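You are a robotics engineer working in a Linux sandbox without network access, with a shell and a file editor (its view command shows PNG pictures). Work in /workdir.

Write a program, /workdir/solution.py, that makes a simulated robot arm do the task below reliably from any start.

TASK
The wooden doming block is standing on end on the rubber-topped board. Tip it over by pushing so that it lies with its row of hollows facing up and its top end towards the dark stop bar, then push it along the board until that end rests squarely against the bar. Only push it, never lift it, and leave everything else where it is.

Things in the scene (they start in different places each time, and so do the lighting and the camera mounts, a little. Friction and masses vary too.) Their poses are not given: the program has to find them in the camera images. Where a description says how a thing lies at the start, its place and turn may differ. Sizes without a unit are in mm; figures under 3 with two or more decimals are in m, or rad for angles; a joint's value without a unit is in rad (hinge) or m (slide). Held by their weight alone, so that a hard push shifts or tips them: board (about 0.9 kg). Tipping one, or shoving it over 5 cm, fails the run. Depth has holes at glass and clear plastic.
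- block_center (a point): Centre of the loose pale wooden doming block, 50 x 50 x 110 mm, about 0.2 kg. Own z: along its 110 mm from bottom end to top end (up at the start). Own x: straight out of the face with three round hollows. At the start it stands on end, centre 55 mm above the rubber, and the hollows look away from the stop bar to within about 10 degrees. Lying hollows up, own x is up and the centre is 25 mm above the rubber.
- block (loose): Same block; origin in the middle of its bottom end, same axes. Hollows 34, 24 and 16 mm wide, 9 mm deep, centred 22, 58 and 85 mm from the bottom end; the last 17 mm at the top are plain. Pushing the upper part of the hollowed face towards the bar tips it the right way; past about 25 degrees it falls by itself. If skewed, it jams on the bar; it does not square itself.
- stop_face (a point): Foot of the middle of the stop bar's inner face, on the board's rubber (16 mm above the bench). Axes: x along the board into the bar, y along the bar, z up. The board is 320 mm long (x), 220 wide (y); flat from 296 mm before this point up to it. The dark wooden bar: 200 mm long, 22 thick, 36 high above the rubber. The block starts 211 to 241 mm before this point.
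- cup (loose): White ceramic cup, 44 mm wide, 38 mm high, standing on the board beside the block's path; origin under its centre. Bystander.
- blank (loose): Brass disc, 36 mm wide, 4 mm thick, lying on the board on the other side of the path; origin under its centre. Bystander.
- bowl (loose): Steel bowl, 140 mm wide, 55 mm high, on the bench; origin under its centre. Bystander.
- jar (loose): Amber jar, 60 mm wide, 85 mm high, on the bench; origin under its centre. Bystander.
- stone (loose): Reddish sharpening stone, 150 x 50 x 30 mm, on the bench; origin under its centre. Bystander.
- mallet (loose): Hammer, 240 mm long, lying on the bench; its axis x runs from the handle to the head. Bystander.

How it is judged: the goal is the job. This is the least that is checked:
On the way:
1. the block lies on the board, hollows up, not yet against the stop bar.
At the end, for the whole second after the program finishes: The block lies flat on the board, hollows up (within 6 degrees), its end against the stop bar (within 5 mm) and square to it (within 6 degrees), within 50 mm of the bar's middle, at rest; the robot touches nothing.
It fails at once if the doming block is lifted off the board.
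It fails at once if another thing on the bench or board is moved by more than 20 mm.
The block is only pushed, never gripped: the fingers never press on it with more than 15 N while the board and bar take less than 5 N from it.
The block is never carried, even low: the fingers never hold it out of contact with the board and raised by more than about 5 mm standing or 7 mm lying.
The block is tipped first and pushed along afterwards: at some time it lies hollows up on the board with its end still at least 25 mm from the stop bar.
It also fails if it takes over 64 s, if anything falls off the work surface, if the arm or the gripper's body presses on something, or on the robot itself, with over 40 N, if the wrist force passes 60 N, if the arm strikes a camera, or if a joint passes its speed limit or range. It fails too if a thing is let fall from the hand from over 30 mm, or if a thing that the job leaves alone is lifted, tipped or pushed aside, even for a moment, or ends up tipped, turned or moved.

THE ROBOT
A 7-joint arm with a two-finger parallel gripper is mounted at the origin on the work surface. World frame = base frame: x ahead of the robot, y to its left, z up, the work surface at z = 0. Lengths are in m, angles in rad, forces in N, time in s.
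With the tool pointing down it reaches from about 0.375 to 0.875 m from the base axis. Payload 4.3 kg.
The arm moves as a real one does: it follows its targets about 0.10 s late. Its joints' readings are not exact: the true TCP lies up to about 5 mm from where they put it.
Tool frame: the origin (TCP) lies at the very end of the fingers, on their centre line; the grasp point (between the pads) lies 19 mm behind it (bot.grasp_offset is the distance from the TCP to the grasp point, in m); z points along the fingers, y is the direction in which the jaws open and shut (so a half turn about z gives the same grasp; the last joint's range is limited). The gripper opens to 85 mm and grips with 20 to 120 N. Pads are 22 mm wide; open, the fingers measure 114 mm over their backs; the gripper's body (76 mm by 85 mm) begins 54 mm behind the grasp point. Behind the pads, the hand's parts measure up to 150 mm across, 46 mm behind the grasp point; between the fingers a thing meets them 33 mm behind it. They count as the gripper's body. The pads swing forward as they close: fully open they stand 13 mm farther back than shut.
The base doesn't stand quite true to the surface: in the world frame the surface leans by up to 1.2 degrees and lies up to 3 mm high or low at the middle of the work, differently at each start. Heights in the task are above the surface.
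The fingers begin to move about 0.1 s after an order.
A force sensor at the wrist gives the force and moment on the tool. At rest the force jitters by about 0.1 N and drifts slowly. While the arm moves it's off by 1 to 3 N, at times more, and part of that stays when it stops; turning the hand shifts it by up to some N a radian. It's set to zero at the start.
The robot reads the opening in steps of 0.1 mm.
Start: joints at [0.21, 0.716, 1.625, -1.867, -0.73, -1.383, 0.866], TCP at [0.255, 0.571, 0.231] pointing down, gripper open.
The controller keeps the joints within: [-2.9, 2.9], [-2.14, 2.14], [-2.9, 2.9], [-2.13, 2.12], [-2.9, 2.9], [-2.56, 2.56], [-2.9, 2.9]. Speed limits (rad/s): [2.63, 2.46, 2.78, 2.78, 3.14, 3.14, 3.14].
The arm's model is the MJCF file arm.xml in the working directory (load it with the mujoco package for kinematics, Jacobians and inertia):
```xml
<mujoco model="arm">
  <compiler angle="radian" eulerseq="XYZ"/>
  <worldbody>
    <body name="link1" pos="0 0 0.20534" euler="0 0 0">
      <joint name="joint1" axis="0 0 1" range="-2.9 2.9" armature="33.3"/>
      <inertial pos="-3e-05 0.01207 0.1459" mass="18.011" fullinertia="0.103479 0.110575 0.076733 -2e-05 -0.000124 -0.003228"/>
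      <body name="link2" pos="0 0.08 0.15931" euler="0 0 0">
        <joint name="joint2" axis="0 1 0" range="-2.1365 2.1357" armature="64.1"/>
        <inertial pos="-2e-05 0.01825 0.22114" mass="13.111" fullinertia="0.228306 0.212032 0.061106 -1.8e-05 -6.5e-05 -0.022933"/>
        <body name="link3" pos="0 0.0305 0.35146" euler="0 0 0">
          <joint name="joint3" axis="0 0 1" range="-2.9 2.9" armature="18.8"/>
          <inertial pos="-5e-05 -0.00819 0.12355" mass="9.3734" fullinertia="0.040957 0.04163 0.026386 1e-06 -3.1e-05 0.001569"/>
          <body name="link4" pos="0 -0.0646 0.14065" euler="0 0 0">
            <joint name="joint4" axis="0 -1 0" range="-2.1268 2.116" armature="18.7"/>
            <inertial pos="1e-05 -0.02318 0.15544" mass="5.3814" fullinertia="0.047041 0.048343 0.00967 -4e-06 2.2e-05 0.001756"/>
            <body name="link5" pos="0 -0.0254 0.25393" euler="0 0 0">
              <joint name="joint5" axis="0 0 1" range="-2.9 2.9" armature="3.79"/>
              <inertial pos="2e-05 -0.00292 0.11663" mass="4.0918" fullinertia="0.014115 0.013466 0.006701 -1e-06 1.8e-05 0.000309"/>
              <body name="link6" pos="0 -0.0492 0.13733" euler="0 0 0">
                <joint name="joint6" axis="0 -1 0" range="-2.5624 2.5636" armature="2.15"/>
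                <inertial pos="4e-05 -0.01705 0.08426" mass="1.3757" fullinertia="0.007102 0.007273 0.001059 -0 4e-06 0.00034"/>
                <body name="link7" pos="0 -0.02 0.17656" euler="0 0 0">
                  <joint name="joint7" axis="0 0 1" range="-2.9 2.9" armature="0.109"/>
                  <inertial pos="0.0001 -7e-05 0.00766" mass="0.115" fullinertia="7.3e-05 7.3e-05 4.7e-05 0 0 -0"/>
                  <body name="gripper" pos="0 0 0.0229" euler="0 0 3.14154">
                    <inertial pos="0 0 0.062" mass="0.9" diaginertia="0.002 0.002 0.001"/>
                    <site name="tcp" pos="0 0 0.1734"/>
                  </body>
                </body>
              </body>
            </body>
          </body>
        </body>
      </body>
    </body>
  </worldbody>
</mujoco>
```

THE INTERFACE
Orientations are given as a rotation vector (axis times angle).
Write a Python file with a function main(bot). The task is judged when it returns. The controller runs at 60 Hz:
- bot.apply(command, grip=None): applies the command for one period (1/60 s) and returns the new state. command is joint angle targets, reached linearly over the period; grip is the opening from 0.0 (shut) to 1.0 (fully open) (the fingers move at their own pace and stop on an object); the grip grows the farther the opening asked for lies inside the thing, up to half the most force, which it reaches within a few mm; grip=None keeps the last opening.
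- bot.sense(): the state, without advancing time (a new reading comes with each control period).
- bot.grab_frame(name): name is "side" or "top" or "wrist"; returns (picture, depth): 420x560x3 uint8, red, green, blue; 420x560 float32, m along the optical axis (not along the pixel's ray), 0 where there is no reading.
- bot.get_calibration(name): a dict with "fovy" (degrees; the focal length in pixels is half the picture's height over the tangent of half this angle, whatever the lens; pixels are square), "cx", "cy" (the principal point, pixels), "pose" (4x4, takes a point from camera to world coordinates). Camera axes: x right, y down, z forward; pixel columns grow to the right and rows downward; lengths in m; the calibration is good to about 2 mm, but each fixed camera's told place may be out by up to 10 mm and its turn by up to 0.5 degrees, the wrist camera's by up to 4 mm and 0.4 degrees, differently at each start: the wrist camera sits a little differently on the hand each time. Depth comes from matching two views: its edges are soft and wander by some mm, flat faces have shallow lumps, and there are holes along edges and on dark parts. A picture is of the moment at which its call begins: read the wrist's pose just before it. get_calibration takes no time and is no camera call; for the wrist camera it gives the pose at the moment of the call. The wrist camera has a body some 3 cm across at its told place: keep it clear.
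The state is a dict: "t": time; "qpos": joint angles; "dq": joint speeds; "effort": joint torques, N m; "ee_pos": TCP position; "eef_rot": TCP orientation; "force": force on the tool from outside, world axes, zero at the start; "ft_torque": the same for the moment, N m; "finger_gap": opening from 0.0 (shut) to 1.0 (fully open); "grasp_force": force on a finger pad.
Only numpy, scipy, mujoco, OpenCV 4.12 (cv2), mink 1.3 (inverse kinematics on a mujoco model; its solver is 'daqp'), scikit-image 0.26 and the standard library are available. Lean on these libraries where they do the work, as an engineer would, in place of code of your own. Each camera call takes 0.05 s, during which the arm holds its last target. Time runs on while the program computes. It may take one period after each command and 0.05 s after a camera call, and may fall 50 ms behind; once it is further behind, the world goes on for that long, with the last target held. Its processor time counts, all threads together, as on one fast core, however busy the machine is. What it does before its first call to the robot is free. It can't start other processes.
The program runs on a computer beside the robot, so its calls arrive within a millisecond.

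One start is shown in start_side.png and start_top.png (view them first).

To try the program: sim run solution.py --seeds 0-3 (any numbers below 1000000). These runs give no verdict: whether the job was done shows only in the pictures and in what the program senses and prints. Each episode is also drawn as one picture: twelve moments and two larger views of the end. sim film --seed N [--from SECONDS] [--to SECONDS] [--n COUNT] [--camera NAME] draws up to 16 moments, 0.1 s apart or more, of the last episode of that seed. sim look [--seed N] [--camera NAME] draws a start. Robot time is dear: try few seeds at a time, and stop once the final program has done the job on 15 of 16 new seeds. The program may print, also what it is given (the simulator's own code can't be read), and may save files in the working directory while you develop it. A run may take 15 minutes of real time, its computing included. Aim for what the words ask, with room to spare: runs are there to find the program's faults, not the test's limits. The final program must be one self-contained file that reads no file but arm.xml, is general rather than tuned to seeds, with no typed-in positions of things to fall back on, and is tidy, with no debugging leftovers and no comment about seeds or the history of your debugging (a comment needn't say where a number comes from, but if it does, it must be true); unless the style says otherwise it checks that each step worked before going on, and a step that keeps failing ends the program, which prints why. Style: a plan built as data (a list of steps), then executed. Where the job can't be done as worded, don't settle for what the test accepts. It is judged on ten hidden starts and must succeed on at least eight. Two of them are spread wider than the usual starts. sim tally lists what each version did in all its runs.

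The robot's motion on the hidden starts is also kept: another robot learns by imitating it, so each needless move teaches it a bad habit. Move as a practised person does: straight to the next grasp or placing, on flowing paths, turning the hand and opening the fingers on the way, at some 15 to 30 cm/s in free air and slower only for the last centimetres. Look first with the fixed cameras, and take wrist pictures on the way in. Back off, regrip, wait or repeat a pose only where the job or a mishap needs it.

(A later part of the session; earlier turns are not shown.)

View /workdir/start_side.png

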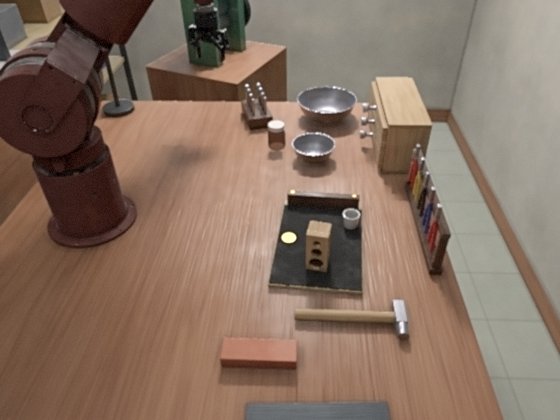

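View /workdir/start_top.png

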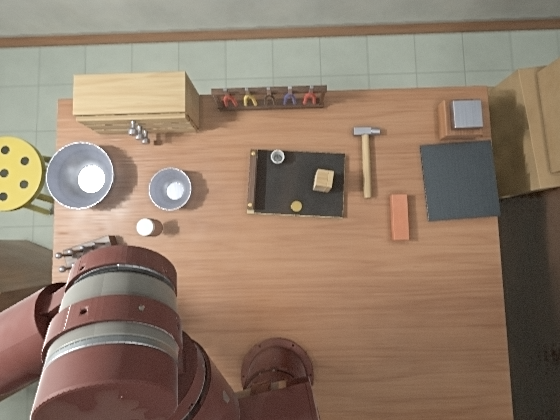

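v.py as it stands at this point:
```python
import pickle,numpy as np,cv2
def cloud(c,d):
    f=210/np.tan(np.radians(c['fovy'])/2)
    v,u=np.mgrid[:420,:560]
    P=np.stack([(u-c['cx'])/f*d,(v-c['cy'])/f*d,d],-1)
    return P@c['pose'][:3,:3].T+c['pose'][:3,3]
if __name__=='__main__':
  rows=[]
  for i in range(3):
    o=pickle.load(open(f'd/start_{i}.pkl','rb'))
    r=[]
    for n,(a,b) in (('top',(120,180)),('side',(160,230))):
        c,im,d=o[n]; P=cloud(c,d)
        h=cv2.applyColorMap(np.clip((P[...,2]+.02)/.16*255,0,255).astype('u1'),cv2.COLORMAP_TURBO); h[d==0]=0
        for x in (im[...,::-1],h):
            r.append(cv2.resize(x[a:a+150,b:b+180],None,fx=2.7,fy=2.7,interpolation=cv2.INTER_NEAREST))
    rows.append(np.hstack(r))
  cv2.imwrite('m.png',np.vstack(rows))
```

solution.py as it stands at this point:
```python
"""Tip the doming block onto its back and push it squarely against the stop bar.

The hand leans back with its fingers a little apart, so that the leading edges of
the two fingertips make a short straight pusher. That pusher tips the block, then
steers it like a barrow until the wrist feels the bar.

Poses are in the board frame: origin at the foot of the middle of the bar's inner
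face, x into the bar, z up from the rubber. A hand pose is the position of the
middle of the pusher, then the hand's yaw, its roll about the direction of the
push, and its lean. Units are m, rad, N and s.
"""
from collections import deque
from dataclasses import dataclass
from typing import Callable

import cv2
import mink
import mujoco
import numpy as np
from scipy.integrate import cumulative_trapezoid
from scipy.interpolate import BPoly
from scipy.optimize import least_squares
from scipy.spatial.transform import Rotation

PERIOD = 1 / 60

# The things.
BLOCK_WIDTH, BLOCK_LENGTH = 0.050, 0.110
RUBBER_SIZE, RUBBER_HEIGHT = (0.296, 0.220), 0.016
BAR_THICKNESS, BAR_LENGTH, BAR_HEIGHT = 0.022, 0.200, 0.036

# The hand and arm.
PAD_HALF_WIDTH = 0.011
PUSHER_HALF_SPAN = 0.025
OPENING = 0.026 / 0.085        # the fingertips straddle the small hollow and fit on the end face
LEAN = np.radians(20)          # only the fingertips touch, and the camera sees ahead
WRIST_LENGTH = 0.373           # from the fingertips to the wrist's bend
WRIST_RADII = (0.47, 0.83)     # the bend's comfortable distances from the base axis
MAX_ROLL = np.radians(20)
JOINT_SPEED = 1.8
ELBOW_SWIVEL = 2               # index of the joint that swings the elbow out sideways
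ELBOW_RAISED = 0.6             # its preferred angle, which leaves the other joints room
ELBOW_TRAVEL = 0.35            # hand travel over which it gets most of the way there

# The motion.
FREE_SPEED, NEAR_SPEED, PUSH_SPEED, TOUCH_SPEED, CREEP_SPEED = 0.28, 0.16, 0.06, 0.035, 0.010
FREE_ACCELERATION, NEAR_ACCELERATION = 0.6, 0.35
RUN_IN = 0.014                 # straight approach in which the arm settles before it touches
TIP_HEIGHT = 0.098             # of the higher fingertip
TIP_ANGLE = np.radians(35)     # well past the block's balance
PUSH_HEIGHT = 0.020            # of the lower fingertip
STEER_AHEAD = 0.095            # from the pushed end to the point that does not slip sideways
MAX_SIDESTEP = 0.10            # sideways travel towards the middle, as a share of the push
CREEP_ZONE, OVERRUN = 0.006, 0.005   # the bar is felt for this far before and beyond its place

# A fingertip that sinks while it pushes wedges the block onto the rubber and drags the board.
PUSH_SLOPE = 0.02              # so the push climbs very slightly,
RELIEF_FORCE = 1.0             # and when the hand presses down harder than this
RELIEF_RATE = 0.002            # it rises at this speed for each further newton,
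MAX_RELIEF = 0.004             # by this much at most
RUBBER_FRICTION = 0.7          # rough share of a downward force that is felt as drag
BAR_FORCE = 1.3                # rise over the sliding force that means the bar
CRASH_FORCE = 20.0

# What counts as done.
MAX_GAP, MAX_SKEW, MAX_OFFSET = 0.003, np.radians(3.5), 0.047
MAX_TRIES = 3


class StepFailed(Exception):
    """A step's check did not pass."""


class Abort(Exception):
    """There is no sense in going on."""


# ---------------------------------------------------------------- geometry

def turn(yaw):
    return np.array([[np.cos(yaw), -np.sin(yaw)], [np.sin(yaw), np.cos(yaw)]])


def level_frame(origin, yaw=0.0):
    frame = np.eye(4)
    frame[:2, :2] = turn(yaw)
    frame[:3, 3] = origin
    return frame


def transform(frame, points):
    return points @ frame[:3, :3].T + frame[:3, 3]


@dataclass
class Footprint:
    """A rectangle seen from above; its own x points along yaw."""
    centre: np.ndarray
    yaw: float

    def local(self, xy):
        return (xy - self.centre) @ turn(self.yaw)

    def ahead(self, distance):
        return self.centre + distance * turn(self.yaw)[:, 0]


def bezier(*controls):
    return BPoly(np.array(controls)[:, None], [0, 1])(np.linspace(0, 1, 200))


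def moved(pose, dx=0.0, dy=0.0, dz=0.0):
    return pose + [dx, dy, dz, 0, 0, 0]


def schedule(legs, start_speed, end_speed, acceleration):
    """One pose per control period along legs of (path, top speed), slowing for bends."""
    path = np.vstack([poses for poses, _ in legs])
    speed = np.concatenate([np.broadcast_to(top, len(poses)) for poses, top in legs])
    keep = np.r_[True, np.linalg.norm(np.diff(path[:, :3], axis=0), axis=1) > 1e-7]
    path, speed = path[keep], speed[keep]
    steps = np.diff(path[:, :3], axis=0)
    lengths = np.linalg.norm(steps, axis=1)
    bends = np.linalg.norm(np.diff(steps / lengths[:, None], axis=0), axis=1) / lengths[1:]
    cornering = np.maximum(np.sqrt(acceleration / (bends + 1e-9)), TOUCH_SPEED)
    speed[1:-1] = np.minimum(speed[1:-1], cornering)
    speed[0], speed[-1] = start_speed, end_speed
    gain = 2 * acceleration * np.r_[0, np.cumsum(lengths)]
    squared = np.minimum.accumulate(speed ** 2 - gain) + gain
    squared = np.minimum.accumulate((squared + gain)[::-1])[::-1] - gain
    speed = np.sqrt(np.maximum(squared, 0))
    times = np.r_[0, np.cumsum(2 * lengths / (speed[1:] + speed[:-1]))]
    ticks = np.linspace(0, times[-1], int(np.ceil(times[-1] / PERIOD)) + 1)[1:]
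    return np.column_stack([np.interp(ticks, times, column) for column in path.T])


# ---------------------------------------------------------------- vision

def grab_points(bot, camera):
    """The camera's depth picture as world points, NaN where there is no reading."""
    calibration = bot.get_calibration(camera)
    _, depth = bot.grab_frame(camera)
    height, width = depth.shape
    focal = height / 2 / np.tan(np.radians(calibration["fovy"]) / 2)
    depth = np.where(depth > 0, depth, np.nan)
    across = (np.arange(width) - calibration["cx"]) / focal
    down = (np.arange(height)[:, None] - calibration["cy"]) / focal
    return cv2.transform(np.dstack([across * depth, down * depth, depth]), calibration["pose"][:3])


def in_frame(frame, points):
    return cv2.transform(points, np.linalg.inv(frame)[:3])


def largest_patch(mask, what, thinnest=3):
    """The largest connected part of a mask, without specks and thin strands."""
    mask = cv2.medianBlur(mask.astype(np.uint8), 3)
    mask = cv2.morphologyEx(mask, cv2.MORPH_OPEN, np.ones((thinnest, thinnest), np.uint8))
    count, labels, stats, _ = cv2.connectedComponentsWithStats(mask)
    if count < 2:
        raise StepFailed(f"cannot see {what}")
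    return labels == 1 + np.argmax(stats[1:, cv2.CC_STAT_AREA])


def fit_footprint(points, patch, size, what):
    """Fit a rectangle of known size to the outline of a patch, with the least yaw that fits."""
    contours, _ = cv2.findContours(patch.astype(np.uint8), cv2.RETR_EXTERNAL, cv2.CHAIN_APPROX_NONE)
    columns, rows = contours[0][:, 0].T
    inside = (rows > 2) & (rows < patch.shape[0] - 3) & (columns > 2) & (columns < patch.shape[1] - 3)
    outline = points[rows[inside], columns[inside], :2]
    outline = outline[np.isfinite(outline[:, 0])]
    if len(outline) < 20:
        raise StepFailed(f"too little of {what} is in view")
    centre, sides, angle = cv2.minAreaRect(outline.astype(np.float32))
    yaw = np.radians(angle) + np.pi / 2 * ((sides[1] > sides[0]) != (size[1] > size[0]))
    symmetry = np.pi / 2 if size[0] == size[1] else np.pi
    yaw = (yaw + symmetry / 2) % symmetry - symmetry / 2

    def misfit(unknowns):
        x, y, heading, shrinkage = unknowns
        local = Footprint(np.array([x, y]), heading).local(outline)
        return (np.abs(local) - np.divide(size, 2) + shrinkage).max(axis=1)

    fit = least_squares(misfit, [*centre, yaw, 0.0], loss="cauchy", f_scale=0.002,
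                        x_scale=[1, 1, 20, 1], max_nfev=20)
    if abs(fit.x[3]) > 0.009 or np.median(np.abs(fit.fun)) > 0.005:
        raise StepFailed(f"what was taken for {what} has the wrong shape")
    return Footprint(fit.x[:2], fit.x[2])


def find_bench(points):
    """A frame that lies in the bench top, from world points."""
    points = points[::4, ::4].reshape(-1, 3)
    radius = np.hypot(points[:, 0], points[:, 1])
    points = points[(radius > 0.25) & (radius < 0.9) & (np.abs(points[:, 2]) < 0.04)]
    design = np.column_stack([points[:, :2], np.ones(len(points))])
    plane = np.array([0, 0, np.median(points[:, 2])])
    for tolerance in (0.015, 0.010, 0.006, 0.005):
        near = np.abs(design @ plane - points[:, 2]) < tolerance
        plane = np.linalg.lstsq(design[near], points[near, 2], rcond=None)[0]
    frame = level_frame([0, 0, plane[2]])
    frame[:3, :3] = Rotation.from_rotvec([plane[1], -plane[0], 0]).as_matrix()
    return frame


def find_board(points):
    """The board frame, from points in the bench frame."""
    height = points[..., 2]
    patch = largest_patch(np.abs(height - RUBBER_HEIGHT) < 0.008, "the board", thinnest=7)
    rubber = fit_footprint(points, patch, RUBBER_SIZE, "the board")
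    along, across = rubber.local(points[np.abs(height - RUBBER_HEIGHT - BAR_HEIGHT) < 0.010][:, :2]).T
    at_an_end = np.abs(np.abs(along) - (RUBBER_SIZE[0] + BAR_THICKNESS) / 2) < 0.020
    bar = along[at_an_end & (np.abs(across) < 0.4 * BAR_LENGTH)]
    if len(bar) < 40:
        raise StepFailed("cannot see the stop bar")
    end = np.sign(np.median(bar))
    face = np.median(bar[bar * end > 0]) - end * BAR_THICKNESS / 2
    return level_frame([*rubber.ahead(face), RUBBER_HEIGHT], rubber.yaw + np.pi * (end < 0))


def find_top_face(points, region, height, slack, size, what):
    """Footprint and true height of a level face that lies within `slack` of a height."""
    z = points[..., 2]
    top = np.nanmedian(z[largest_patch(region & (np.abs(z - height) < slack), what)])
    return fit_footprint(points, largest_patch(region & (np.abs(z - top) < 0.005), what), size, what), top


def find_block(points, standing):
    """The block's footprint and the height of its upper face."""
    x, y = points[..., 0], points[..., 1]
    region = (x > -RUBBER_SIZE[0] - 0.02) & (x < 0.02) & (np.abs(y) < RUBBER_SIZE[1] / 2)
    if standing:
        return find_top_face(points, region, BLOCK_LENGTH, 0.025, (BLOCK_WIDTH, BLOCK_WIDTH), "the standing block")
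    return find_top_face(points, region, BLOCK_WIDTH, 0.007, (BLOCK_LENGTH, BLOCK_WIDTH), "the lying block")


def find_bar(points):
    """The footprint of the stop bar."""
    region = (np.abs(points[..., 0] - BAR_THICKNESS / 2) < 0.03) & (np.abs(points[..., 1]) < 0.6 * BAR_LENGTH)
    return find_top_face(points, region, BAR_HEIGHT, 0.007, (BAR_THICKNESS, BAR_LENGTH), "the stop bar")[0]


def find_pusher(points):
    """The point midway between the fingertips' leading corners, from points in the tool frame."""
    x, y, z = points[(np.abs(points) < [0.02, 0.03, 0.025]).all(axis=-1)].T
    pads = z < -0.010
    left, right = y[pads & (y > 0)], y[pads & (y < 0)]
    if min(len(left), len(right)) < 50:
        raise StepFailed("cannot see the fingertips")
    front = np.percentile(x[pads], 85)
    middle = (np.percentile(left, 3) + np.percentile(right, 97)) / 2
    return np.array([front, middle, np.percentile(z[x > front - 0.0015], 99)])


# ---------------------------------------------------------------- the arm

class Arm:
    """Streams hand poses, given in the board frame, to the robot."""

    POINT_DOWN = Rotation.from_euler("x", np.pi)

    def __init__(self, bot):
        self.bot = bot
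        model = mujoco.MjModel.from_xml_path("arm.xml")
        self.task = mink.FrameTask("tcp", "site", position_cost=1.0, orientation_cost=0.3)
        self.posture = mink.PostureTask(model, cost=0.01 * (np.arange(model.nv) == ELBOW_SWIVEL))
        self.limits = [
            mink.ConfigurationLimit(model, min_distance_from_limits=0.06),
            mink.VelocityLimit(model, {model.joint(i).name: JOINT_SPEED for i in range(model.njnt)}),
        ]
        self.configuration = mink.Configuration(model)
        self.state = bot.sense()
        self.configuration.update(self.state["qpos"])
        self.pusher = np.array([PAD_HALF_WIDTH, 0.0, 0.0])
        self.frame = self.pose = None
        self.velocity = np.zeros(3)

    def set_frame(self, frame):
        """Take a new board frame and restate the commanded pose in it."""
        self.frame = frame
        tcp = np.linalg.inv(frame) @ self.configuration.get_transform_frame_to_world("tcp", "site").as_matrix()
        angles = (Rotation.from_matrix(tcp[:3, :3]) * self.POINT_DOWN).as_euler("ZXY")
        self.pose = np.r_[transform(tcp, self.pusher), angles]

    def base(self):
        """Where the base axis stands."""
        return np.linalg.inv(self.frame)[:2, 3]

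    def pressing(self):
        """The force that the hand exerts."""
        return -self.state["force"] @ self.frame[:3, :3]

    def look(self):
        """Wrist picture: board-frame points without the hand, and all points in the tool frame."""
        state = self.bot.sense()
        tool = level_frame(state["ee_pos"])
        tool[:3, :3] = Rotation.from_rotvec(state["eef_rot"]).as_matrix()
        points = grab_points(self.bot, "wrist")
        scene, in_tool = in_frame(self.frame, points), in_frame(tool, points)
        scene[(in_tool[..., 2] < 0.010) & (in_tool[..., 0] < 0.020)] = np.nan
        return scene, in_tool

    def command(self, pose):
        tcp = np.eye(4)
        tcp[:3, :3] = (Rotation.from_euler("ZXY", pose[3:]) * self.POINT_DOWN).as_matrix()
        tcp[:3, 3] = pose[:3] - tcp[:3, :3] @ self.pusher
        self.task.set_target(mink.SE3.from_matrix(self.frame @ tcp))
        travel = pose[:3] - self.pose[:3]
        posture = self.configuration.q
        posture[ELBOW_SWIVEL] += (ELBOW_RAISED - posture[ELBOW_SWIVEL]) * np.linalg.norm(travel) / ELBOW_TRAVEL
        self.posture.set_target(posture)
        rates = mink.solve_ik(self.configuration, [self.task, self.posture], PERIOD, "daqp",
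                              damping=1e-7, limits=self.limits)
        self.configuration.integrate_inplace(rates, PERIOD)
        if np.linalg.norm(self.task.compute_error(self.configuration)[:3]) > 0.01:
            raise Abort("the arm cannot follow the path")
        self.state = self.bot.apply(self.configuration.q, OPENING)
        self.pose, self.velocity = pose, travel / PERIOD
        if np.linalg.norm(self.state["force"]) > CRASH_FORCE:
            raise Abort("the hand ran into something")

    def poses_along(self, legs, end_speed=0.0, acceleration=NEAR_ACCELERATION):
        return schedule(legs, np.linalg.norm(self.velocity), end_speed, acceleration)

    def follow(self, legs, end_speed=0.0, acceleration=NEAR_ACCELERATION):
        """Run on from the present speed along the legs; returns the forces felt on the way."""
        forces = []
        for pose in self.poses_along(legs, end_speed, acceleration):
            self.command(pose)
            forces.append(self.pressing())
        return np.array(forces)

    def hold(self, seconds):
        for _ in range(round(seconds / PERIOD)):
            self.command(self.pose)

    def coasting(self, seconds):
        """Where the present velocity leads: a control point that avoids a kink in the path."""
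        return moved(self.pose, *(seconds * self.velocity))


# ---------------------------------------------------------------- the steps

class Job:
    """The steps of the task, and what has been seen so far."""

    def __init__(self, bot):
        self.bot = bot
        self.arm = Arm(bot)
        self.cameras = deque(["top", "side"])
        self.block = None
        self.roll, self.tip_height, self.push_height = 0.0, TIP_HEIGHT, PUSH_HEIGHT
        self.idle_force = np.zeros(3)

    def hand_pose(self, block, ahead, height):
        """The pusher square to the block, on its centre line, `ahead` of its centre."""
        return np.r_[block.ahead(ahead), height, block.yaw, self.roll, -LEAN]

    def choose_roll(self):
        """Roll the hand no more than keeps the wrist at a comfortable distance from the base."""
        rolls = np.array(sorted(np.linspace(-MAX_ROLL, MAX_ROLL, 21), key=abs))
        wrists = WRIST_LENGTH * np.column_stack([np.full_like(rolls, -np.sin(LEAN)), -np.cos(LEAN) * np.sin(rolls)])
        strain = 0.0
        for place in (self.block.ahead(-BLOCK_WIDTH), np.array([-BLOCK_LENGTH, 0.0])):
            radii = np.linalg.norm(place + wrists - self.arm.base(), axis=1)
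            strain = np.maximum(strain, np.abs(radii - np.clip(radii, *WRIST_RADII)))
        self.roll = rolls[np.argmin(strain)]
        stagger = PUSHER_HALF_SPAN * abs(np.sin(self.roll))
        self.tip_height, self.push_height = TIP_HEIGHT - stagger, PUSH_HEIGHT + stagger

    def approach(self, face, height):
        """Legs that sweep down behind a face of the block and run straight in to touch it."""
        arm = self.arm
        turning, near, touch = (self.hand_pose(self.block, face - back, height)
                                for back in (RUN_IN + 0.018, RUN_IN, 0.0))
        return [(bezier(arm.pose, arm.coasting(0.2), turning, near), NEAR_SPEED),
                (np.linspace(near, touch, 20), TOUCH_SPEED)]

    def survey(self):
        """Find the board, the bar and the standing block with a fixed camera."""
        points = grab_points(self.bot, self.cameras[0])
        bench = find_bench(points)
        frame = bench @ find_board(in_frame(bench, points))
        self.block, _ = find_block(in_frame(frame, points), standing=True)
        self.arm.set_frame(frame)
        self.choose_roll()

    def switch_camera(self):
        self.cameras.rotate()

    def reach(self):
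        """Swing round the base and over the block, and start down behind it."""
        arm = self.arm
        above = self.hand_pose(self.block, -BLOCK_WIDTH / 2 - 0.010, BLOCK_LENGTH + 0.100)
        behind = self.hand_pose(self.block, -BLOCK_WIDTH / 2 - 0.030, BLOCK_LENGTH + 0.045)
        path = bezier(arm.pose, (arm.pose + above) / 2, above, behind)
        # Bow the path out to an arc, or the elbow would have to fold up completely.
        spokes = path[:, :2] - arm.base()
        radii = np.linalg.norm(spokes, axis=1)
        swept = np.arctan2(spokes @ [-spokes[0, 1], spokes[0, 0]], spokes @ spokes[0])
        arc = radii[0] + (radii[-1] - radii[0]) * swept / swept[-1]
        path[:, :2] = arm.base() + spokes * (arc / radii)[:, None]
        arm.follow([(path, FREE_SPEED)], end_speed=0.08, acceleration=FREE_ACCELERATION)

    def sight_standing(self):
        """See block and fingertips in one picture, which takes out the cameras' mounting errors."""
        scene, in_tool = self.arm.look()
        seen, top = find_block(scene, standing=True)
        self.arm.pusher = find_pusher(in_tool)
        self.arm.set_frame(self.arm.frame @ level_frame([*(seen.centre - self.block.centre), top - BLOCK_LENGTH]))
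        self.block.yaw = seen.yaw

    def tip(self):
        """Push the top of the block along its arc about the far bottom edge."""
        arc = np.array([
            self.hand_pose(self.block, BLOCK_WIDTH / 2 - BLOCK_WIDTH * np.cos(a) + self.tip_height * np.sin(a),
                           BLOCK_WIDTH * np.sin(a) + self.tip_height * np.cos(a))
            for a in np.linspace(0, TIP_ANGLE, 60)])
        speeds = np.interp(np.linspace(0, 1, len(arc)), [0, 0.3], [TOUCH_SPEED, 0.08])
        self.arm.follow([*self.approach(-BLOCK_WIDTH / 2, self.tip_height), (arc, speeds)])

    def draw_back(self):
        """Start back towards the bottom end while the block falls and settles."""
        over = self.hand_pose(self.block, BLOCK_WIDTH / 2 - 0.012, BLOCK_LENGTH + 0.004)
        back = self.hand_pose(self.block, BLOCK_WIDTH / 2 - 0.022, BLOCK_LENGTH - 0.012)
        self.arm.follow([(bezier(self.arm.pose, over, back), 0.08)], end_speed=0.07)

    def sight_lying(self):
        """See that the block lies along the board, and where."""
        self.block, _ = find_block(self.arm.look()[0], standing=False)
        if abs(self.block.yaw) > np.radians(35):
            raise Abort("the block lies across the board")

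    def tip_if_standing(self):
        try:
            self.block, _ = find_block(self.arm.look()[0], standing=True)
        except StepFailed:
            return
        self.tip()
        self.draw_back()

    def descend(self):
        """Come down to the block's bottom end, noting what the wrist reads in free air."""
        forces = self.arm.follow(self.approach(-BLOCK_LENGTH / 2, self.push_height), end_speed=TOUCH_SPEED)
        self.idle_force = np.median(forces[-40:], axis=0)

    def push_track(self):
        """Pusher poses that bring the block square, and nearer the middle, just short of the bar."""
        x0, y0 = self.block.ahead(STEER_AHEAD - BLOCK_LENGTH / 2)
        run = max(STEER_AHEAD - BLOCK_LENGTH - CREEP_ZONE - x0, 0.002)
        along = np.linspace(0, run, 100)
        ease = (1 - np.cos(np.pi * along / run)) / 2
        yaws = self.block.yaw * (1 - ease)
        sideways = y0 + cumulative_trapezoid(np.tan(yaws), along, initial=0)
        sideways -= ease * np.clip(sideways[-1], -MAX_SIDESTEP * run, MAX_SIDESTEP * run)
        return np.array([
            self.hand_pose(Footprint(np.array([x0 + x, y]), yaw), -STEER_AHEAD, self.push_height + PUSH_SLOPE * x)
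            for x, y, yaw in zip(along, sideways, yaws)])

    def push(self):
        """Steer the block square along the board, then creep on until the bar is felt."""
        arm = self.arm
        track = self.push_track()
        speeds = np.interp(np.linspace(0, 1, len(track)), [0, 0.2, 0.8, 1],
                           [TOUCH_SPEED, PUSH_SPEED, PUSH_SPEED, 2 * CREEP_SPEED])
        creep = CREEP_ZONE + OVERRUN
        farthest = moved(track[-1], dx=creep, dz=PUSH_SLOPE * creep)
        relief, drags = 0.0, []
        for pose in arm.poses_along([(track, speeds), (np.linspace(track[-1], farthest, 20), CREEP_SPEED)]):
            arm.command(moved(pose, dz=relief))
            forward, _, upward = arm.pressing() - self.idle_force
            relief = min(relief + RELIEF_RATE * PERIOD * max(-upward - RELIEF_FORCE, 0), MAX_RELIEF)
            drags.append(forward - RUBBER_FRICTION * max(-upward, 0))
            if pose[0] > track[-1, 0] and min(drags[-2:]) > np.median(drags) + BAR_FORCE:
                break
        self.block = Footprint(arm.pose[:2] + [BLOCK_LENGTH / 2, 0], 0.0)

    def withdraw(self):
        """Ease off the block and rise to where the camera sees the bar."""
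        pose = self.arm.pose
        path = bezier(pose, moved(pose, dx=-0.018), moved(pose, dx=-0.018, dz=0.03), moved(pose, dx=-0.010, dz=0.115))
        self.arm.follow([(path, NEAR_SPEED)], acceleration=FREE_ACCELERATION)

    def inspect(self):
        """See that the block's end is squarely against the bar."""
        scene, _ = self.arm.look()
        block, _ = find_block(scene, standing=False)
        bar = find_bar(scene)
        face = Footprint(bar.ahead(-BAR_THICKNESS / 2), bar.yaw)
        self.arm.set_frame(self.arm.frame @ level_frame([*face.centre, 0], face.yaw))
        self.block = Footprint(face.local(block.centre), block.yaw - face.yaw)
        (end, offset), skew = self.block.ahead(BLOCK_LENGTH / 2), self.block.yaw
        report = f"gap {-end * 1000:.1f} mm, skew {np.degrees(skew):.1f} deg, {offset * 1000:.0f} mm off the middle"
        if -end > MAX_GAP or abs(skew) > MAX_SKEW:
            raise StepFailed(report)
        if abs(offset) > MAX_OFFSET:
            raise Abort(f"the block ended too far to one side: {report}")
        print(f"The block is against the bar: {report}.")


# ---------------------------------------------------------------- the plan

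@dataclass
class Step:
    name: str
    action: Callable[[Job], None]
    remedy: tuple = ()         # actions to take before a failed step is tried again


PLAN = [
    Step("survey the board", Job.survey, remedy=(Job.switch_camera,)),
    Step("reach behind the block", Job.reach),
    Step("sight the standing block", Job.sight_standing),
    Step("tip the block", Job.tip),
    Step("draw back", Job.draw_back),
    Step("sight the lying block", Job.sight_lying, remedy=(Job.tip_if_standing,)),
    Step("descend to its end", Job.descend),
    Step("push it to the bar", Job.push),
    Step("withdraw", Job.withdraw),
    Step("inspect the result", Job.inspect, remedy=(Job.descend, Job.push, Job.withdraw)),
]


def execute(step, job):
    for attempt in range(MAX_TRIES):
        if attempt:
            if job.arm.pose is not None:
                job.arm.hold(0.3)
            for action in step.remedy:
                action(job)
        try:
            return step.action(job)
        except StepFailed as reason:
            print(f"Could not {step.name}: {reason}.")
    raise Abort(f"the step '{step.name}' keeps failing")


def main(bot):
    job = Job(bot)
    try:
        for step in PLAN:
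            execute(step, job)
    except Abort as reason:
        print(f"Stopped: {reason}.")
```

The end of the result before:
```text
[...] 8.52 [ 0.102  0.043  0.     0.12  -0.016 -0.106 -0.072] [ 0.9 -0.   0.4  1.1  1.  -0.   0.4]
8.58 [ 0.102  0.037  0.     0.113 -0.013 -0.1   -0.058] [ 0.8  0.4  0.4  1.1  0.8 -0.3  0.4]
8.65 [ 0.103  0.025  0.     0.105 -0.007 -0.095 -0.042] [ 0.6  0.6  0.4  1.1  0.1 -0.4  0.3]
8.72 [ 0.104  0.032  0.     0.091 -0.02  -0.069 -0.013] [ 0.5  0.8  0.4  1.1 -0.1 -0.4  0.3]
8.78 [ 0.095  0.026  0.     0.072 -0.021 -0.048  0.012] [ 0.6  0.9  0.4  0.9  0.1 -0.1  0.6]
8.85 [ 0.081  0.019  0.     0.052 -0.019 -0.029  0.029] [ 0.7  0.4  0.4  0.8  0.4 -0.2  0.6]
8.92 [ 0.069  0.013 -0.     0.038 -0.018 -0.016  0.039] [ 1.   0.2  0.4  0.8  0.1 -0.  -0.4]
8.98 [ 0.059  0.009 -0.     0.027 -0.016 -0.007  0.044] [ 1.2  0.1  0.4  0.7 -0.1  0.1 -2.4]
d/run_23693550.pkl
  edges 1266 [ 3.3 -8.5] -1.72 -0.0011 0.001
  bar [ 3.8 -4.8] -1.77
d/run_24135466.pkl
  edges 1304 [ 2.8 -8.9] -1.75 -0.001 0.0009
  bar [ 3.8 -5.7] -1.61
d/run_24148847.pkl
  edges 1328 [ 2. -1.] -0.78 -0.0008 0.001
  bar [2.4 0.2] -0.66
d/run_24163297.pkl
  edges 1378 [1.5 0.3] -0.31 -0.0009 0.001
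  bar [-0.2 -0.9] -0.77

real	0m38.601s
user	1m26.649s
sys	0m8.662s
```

```bash
cd /workdir; cat > t4.py <<'E'
import pickle,numpy as np,itertools,mujoco,sys
import solution as S
from multiprocessing import Pool
np.set_printoptions(precision=2,suppress=True,linewidth=170)
o=pickle.load(open('d/start_0.pkl','rb'));MP=pickle.load(open('d/model.pkl','rb')).T
m=mujoco.MjModel.from_xml_path('arm.xml');d=mujoco.MjData(m)
def track(R,K=0,FF=0,KD=0):
    w,z,dl,al,f,ki,d2,im,thr=MP;n=3;dt=1/180;im=np.maximum(im,.01)
    q=R[0].copy();v=0*q;I=0*q;out=[];kp=w*w;kd=2*z*w;fd=f*kp*dt;U=np.tile(q,(len(R)+20,1));J=np.arange(7);lp=0*q;ep=0*q
    def at(k,D):
        x=k+15-D*60;i=np.floor(x).astype(int);a=x-i;return U[i,J]*(1-a)+U[i+1,J]*a
    for k in range(len(R)):
        qm=out[-1] if out else q
        e=R[max(k-7,0)]*.4+R[max(k-6,0)]*.6-qm
        s=f*np.tanh((R[k]-R[max(k-1,0)])*60/.005);lp+=(s-lp)*4.5/60
        U[k+15:k+18]=R[k]+K*e+KD*(e-ep)*60+FF*(s-lp);ep=e
        out.append(q);sp=abs(U[k+12]-U[k+11]).max()*60
        for i in range(n):
            kk=k+i/n;r=at(kk,dl);rd=(r-at(kk-1/3,dl))/dt*al
            I=np.clip(I+(sp<.33)*ki*(at(kk,d2)-q)*dt,-im,im);v=v+dt*(kp*(r-q+I)+kd*rd);v=(v-np.clip(v,-fd,fd))/(1+kd*dt); q=q+v*dt
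    return np.array(out)
def fk(Q,F):
    P=[]
    for q in Q: d.qpos[:]=q;mujoco.mj_kinematics(m,d);P.append(d.site_xpos[0].copy())
    return S.transform(np.linalg.inv(F),np.array(P))*1000
class B:
    def __init__(s): s.Q=[]
    def sense(s): return o['s']
    def apply(s,q,g): s.Q.append(q); return o['s']
V=[dict(),dict(K=.5),dict(FF=1),dict(FF=.6)]
def case(n):
    g=np.random.default_rng(n);cx,cy,yaw=g.uniform([.48,-.14,57],[.66,.14,123])
    b=B(); j=S.Job(b); F=np.eye(4); F[:2,:2]=S.turn(np.radians(yaw)); F[:2,3]=np.array([cx,cy])+.136*F[:2,0];F[2,3]=.016
    j.arm.set_frame(F); j.block=S.Footprint(np.array([-.23,g.uniform(-.015,.015)]),g.uniform(-.18,.18)); j.choose_roll(); ix={}
    for st in (j.reach,j.tip,j.draw_back,j.descend,j.push,j.withdraw):
        if st==j.descend: j.block=S.Footprint(j.block.ahead(.08),j.block.yaw)
        if st in(j.tip,j.descend): b.Q+=[b.Q[-1]]*3
        st(); ix[st.__name__]=len(b.Q)
    Q=np.array(b.Q);r=[]
    for kw in V:
        P=fk(track(Q,**kw),F); a,z=ix['descend']+6,ix['push']
        r.append([(np.maximum.accumulate(P[a:z,2])-P[a:z,2]).max(),P[a:z,2].max()-P[a,2]])
    return r
if __name__=='__main__':
  for slope,sp in((.02,.06),(.035,.06),(.02,.045),(.035,.045)):
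    S.PUSH_SLOPE=slope;S.PUSH_SPEED=sp
    R=np.array(Pool(4).map(case,range(40)));print(slope,sp)
    for kw,r in zip(V,R.transpose(1,2,0)): print('  ',kw,'sink',np.percentile(r[0],[50,75,90,100]),'rise',np.percentile(r[1],[50,100]))
E
time python t4.py
```

```text
0.02 0.06
   {} sink [0.56 0.98 1.15 2.11] rise [1.77 2.7 ]
   {'K': 0.5} sink [0.43 0.74 1.25 1.59] rise [2.29 3.02]
   {'FF': 1} sink [0.5  0.72 1.04 1.48] rise [1.69 2.13]
   {'FF': 0.6} sink [0.44 0.68 1.06 1.85] rise [1.74 2.54]
0.035 0.06
   {} sink [0.43 0.75 1.14 1.44] rise [3.28 4.54]
   {'K': 0.5} sink [0.24 0.5  1.21 1.61] rise [3.79 4.34]
   {'FF': 1} sink [0.28 0.5  0.7  1.17] rise [3.17 3.32]
   {'FF': 0.6} sink [0.24 0.67 0.79 1.31] rise [3.24 3.81]
0.02 0.045
   {} sink [0.49 0.88 1.27 1.54] rise [1.77 2.69]
   {'K': 0.5} sink [0.39 0.72 1.16 1.67] rise [2.3  2.61]
   {'FF': 1} sink [0.61 0.85 1.09 1.54] rise [1.71 2.11]
   {'FF': 0.6} sink [0.36 0.76 1.11 1.95] rise [1.73 2.45]
0.035 0.045
   {} sink [0.39 0.82 1.08 1.45] rise [3.28 4.44]
   {'K': 0.5} sink [0.19 0.54 1.02 1.63] rise [3.79 4.2 ]
   {'FF': 1} sink [0.26 0.59 0.7  1.3 ] rise [3.18 3.49]
   {'FF': 0.6} sink [0.21 0.66 0.87 1.14] rise [3.23 3.96]

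real	0m21.774s
user	1m12.198s
sys	0m0.287s
```

```bash
cd /workdir; python - <<'E'
s=open('solution.py').read()
a=s.index("def fit_footprint"); b=s.index("def find_bench")
s=s[:a]+'''def fit_rectangle(outline, size, guess, what):
    """Fit a rectangle of known size to outline points, which soft depth edges may shrink a little."""
    def misfit(unknowns):
        x, y, yaw, shrinkage = unknowns
        return np.r_[Footprint(np.array([x, y]), yaw).outside(outline, size) + shrinkage, shrinkage]

    fit = least_squares(misfit, [*guess.centre, guess.yaw, 0.0], loss="cauchy", f_scale=0.002,
                        x_scale=[1, 1, 20, 1], max_nfev=20)
    if abs(fit.x[3]) > 0.009 or np.median(np.abs(fit.fun)) > 0.005:
        raise StepFailed(f"what was taken for {what} has the wrong shape")
    return Footprint(fit.x[:2], fit.x[2])


def fit_footprint(points, patch, size, what):
    """The rectangle of known size that a patch of the picture shows, with the least yaw that fits."""
    contours, _ = cv2.findContours(patch.astype(np.uint8), cv2.RETR_EXTERNAL, cv2.CHAIN_APPROX_NONE)
    columns, rows = contours[0][:, 0].T
    inside = (rows > 2) & (rows < patch.shape[0] - 3) & (columns > 2) & (columns < patch.shape[1] - 3)
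    outline = points[rows[inside], columns[inside], :2]
    outline = outline[np.isfinite(outline[:, 0])]
    if len(outline) < 20:
        raise StepFailed(f"too little of {what} is in view")
    centre, sides, angle = cv2.minAreaRect(outline.astype(np.float32))
    yaw = np.radians(angle) + np.pi / 2 * ((sides[1] > sides[0]) != (size[1] > size[0]))
    symmetry = np.pi / 2 if size[0] == size[1] else np.pi
    guess = Footprint(np.array(centre), (yaw + symmetry / 2) % symmetry - symmetry / 2)
    return fit_rectangle(outline, size, guess, what)


'''+s[b:]
s=s.replace('''        return self.centre + distance * turn(self.yaw)[:, 0]
''','''        return self.centre + distance * turn(self.yaw)[:, 0]

    def outside(self, xy, size):
        """How far points lie outside the outline; negative inside."""
        return (np.abs(self.local(xy)) - np.divide(size, 2)).max(axis=-1)
''')
s=s.replace('''def find_top_face(''','''def find_board_edges(points, guess, rubber_level):
    """The rubber's footprint, from the board's sides near where they are expected."""
    sides = points[np.abs(points[..., 2] - rubber_level + RUBBER_HEIGHT / 2) < RUBBER_HEIGHT / 4][:, :2]
    sides = sides[np.abs(guess.outside(sides, RUBBER_SIZE)) < 0.015]
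    if len(sides) < 100:
        raise StepFailed("cannot see the board's edges")
    return fit_rectangle(sides, RUBBER_SIZE, guess, "the board's edges")


def find_top_face(''')
s=s.replace('''def find_bar(''','''def big_hollow_shows(points, block, top):
    """Whether the widest hollow faces up at the lying block's near end."""
    offset = points[::2, ::2, :2] - block.ahead(BIG_HOLLOW_PLACE - BLOCK_LENGTH / 2)
    heights = points[::2, ::2, 2][np.linalg.norm(offset, axis=-1) < 0.8 * BIG_HOLLOW_WIDTH / 2]
    return len(heights) > 0 and np.median(heights) < top - HOLLOW_DEPTH / 3


def find_bar(''')
s=s.replace('''RUBBER_SIZE, RUBBER_HEIGHT =''','''BIG_HOLLOW_WIDTH, BIG_HOLLOW_PLACE, HOLLOW_DEPTH = 0.034, 0.022, 0.009
RUBBER_SIZE, RUBBER_HEIGHT =''',1)
a=s.index("    def sight_standing"); b=s.index("    def tip(self)")
s=s[:a]+'''    def sight_standing(self):
        """See block, board and fingertips in one picture, which takes out the cameras' mounting errors."""
        scene, in_tool = self.arm.look()
        block, top = find_block(scene, standing=True)
        expected = Footprint(block.centre - self.block.centre - [RUBBER_SIZE[0] / 2, 0], 0.0)
        rubber = find_board_edges(scene, expected, top - BLOCK_LENGTH)
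        self.arm.pusher = find_pusher(in_tool)
        self.locate(block, Footprint(rubber.ahead(RUBBER_SIZE[0] / 2), rubber.yaw), top - BLOCK_LENGTH)

'''+s[b:]
s=s.replace('''    def choose_roll(self):''','''    def locate(self, block, bar_face, rubber_level=0.0):
        """Move the board frame to where the bar's face was found, and keep the block in it."""
        self.arm.set_frame(self.arm.frame @ level_frame([*bar_face.centre, rubber_level], bar_face.yaw))
        self.block = Footprint(bar_face.local(block.centre), block.yaw - bar_face.yaw)

    def choose_roll(self):''')
s=s.replace('''        face = Footprint(bar.ahead(-BAR_THICKNESS / 2), bar.yaw)
        self.arm.set_frame(self.arm.frame @ level_frame([*face.centre, 0], face.yaw))
        self.block = Footprint(face.local(block.centre), block.yaw - face.yaw)
''','''        self.locate(block, Footprint(bar.ahead(-BAR_THICKNESS / 2), bar.yaw))
''')
s=s.replace('''        """See that the block lies along the board, and where."""
        self.block, _ = find_block(self.arm.look()[0], standing=False)
        if abs(self.block.yaw) > np.radians(35):
            raise Abort("the block lies across the board")
''','''        """See that the block lies along the board with its hollows up, and where."""
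        scene, _ = self.arm.look()
        self.block, top = find_block(scene, standing=False)
        if abs(self.block.yaw) > np.radians(35):
            raise StepFailed("it lies across the board")
        if not big_hollow_shows(scene, self.block, top):
            raise StepFailed("its hollows do not face up")
''')
s=s.replace("PUSH_SLOPE = 0.02 ","PUSH_SLOPE = 0.025").replace("0.28, 0.16, 0.06, 0.035","0.28, 0.16, 0.055, 0.035")
open('solution.py','w').write(s)
E
cat > an.py <<'E'
import pickle,numpy as np,glob,sys,cv2
import solution as S
from v import cloud
ims=[]
for f in sorted(glob.glob('d/run_*'))[-int(sys.argv[1]):]:
    o=pickle.load(open(f,'rb'));ev={}
    for e in o['ev']: ev.setdefault(e[0],e)
    F=ev['tip the block'][2];G=o['ev'][-1][2];D=np.linalg.inv(F)@G
    n,t,c,im,d=o['fr'][0];F0=o['ev'][0][2];P=S.transform(np.linalg.inv(F0),cloud(c,d)[d>0])
    k=(abs(P[:,2]-.03)<.015)&(P[:,0]<-.015)&(P[:,0]>-.2)&(P[:,1]<-.05)&(P[:,1]>-.12);cup=np.median(P[k,:2],0)
    W=[x for x in o['fr'] if x[0]=='wrist']
    for n,t,c,im,d in (W[1],W[-1]):
        P=S.transform(np.linalg.inv(F),cloud(c,d)[d>0]);k=(abs(P[:,2]-.036)<.005)&(np.linalg.norm(P[:,:2]-cup,axis=1)<.036)&(P[:,0]<-.008)&(P[:,1]<-.055)
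        print('   cup',np.round(np.percentile(P[k,:2],[1,99],axis=0).mean(0)*1000,1) if k.sum()>50 else None,end='')
    print(' ',f,'bar vs first sight',np.round(D[:2,3]*1000,1),np.degrees(D[1,0]).round(1))
    ims.append(cv2.resize(W[-1][3][...,::-1],None,fx=.8,fy=.8,interpolation=cv2.INTER_AREA))
while len(ims)%4: ims.append(0*ims[0])
cv2.imwrite('m.png',np.vstack([np.hstack(ims[i:i+4]) for i in range(0,len(ims),4)]))
E
cat solution.py wrap.txt > dev.py; sim run dev.py --seeds 111-114 | grep -v "descend to\|drawn"; python an.py 4
```

View /workdir/m.png

```text
seed 111: ran (12.43 s)
  peaks (forces smoothed over 0.04 s; joint_speed as a share of its limit): {'wrist_N': 4.45, 'joint_speed': 0.38}
  printed:
     0.05 survey the board: block [-214.6  -10.8] 15.0 frame [440.7 -13.6  13.9] 100.7 hand [615.   69.2 223.9]
     4.07 sight the standing block: block [-219.9  -11.6] 8.5 frame [ 4.459e+02 -1.000e-01  2.030e+01] 100.1 hand [-281.9  -22.9  153.2]
     6.80 sight the lying block: block [-140.4    0.4] 8.5 frame [ 4.459e+02 -1.000e-01  2.030e+01] 100.1 hand [-216.9  -11.2   98. ]
    10.03 push it to the bar: block [-57.4   4.3] 0.0 frame [ 4.459e+02 -1.000e-01  2.030e+01] 100.1 hand [-112.4    4.3   22.6]
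    The block is against the bar: gap -1.1 mm, skew 0.1 deg, 4 mm off the middle.
    11.13 inspect the result: block [-53.9   3.9] 0.1 frame [445.   -2.   20.3] 100.2 hand [-120.6    3.4  137.6]
    d/run_24346446.pkl
    push fx med/max 0.9 3.7 down med/max -0.6 3.6; end fx max 3.5; rise 1.8 gaps [0.07 0.07]
seed 112: ran (12.4 s)
  peaks (forces smoothed over 0.04 s; joint_speed as a share of its limit): {'wrist_N': 6.62, 'joint_speed': 0.41}
  printed:
     0.05 survey the board: block [-237.6    2. ] 9.6 frame [665.8 130.8  19. ] 57.5 hand [162.  580.7 221.6]
     3.38 sight the standing block: block [-2.393e+02 -1.000e-01] -4.2 frame [676.2 118.5  18.8] 56.1 hand [-287.1   -1.5  159.9]
     6.17 sight the lying block: block [-161.8   -5.8] -4.2 frame [676.2 118.5  18.8] 56.1 hand [-236.3   -0.3   98. ]
    10.00 push it to the bar: block [-55.7  -2.3] 0.0 frame [676.2 118.5  18.8] 56.1 hand [-110.7   -2.3   23.8]
    The block is against the bar: gap -1.2 mm, skew 0.3 deg, -5 mm off the middle.
    11.10 inspect the result: block [-53.8  -5.3] 0.3 frame [674.2 119.3  18.7] 56.0 hand [-120.3   -4.7  138.8]
    d/run_24347528.pkl
    push fx med/max 1.0 5.2 down med/max -0.6 6.3; end fx max 4.4; rise 4.3 gaps [0.07 0.07]
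seed 113: ran (12.4 s)
  peaks (forces smoothed over 0.04 s; joint_speed as a share of its limit): {'wrist_N': 7.22, 'joint_speed': 0.31}
  printed:
     0.05 survey the board: block [-226.2   15.1] -8.7 frame [646.  168.4  20.9] 98.0 hand [463.9 325.4 206.4]
     3.58 sight the standing block: block [-228.4   16. ] -5.5 frame [647.7 169.7  23.1] 96.5 hand [-280.5   16.8  158.3]
     6.35 sight the lying block: block [-151.3    9.3] -5.4 frame [647.7 169.7  23.1] 96.5 hand [-225.4   15.7   98. ]
    10.00 push it to the bar: block [-55.6   0. ] 0.0 frame [647.7 169.7  23.1] 96.5 hand [-110.6    0.    26.4]
    The block is against the bar: gap -0.9 mm, skew 0.0 deg, -3 mm off the middle.
    11.10 inspect the result: block [-54.1  -2.9] 0.0 frame [643.7 169.9  23.1] 96.4 hand [-121.2   -4.1  141.4]
    d/run_24346354.pkl
    push fx med/max 1.1 5.1 down med/max 0.1 6.7; end fx max 4.6; rise 5.8 gaps [0.07 0.07]
seed 114: ran (12.83 s)
  peaks (forces smoothed over 0.04 s; joint_speed as a share of its limit): {'wrist_N': 4.17, 'joint_speed': 0.33}
  printed:
     0.05 survey the board: block [-215.9    7.1] 1.0 frame [546.1 -39.   12.3] 103.7 hand [666.  130.2 231.1]
     4.28 sight the standing block: block [-224.5    5.2] -0.2 frame [556.3 -28.2  13.9] 103.3 hand [-280.9   15.7  155. ]
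     7.05 sight the lying block: block [-143.8    6. ] -0.2 frame [556.3 -28.2  13.9] 103.3 hand [-221.5    5.2   98. ]
    10.43 push it to the bar: block [-56.5   0. ] 0.0 frame [556.3 -28.2  13.9] 103.3 hand [-111.5    0.    22.8]
    The block is against the bar: gap -0.8 mm, skew 0.0 deg, -2 mm off the middle.
    11.53 inspect the result: block [-54.2  -1.8] 0.0 frame [554.6 -29.3  13.9] 103.2 hand [-120.9   -2.1  137.8]
    d/run_24346797.pkl
    push fx med/max 0.6 2.6 down med/max -1.1 2.9; end fx max 3.5; rise 1.9 gaps [0.07 0.07]
4 run
   cup [-132.8  -78.5]   cup [-131.7  -77.2]  d/run_24346354.pkl bar vs first sight [0.6 3.9] -0.1
   cup [-115.   -82.3]   cup [-114.9  -83. ]  d/run_24346446.pkl bar vs first sight [-1.7  1.2] 0.2
   cup [-76.3 -80.2]   cup [-56.2 -82.1]  d/run_24346797.pkl bar vs first sight [-0.7  2. ] -0.0
   cup [-113.7  -80.3]   cup [-108.   -78.7]  d/run_24347528.pkl bar vs first sight [-0.4  2.2] -0.1
```

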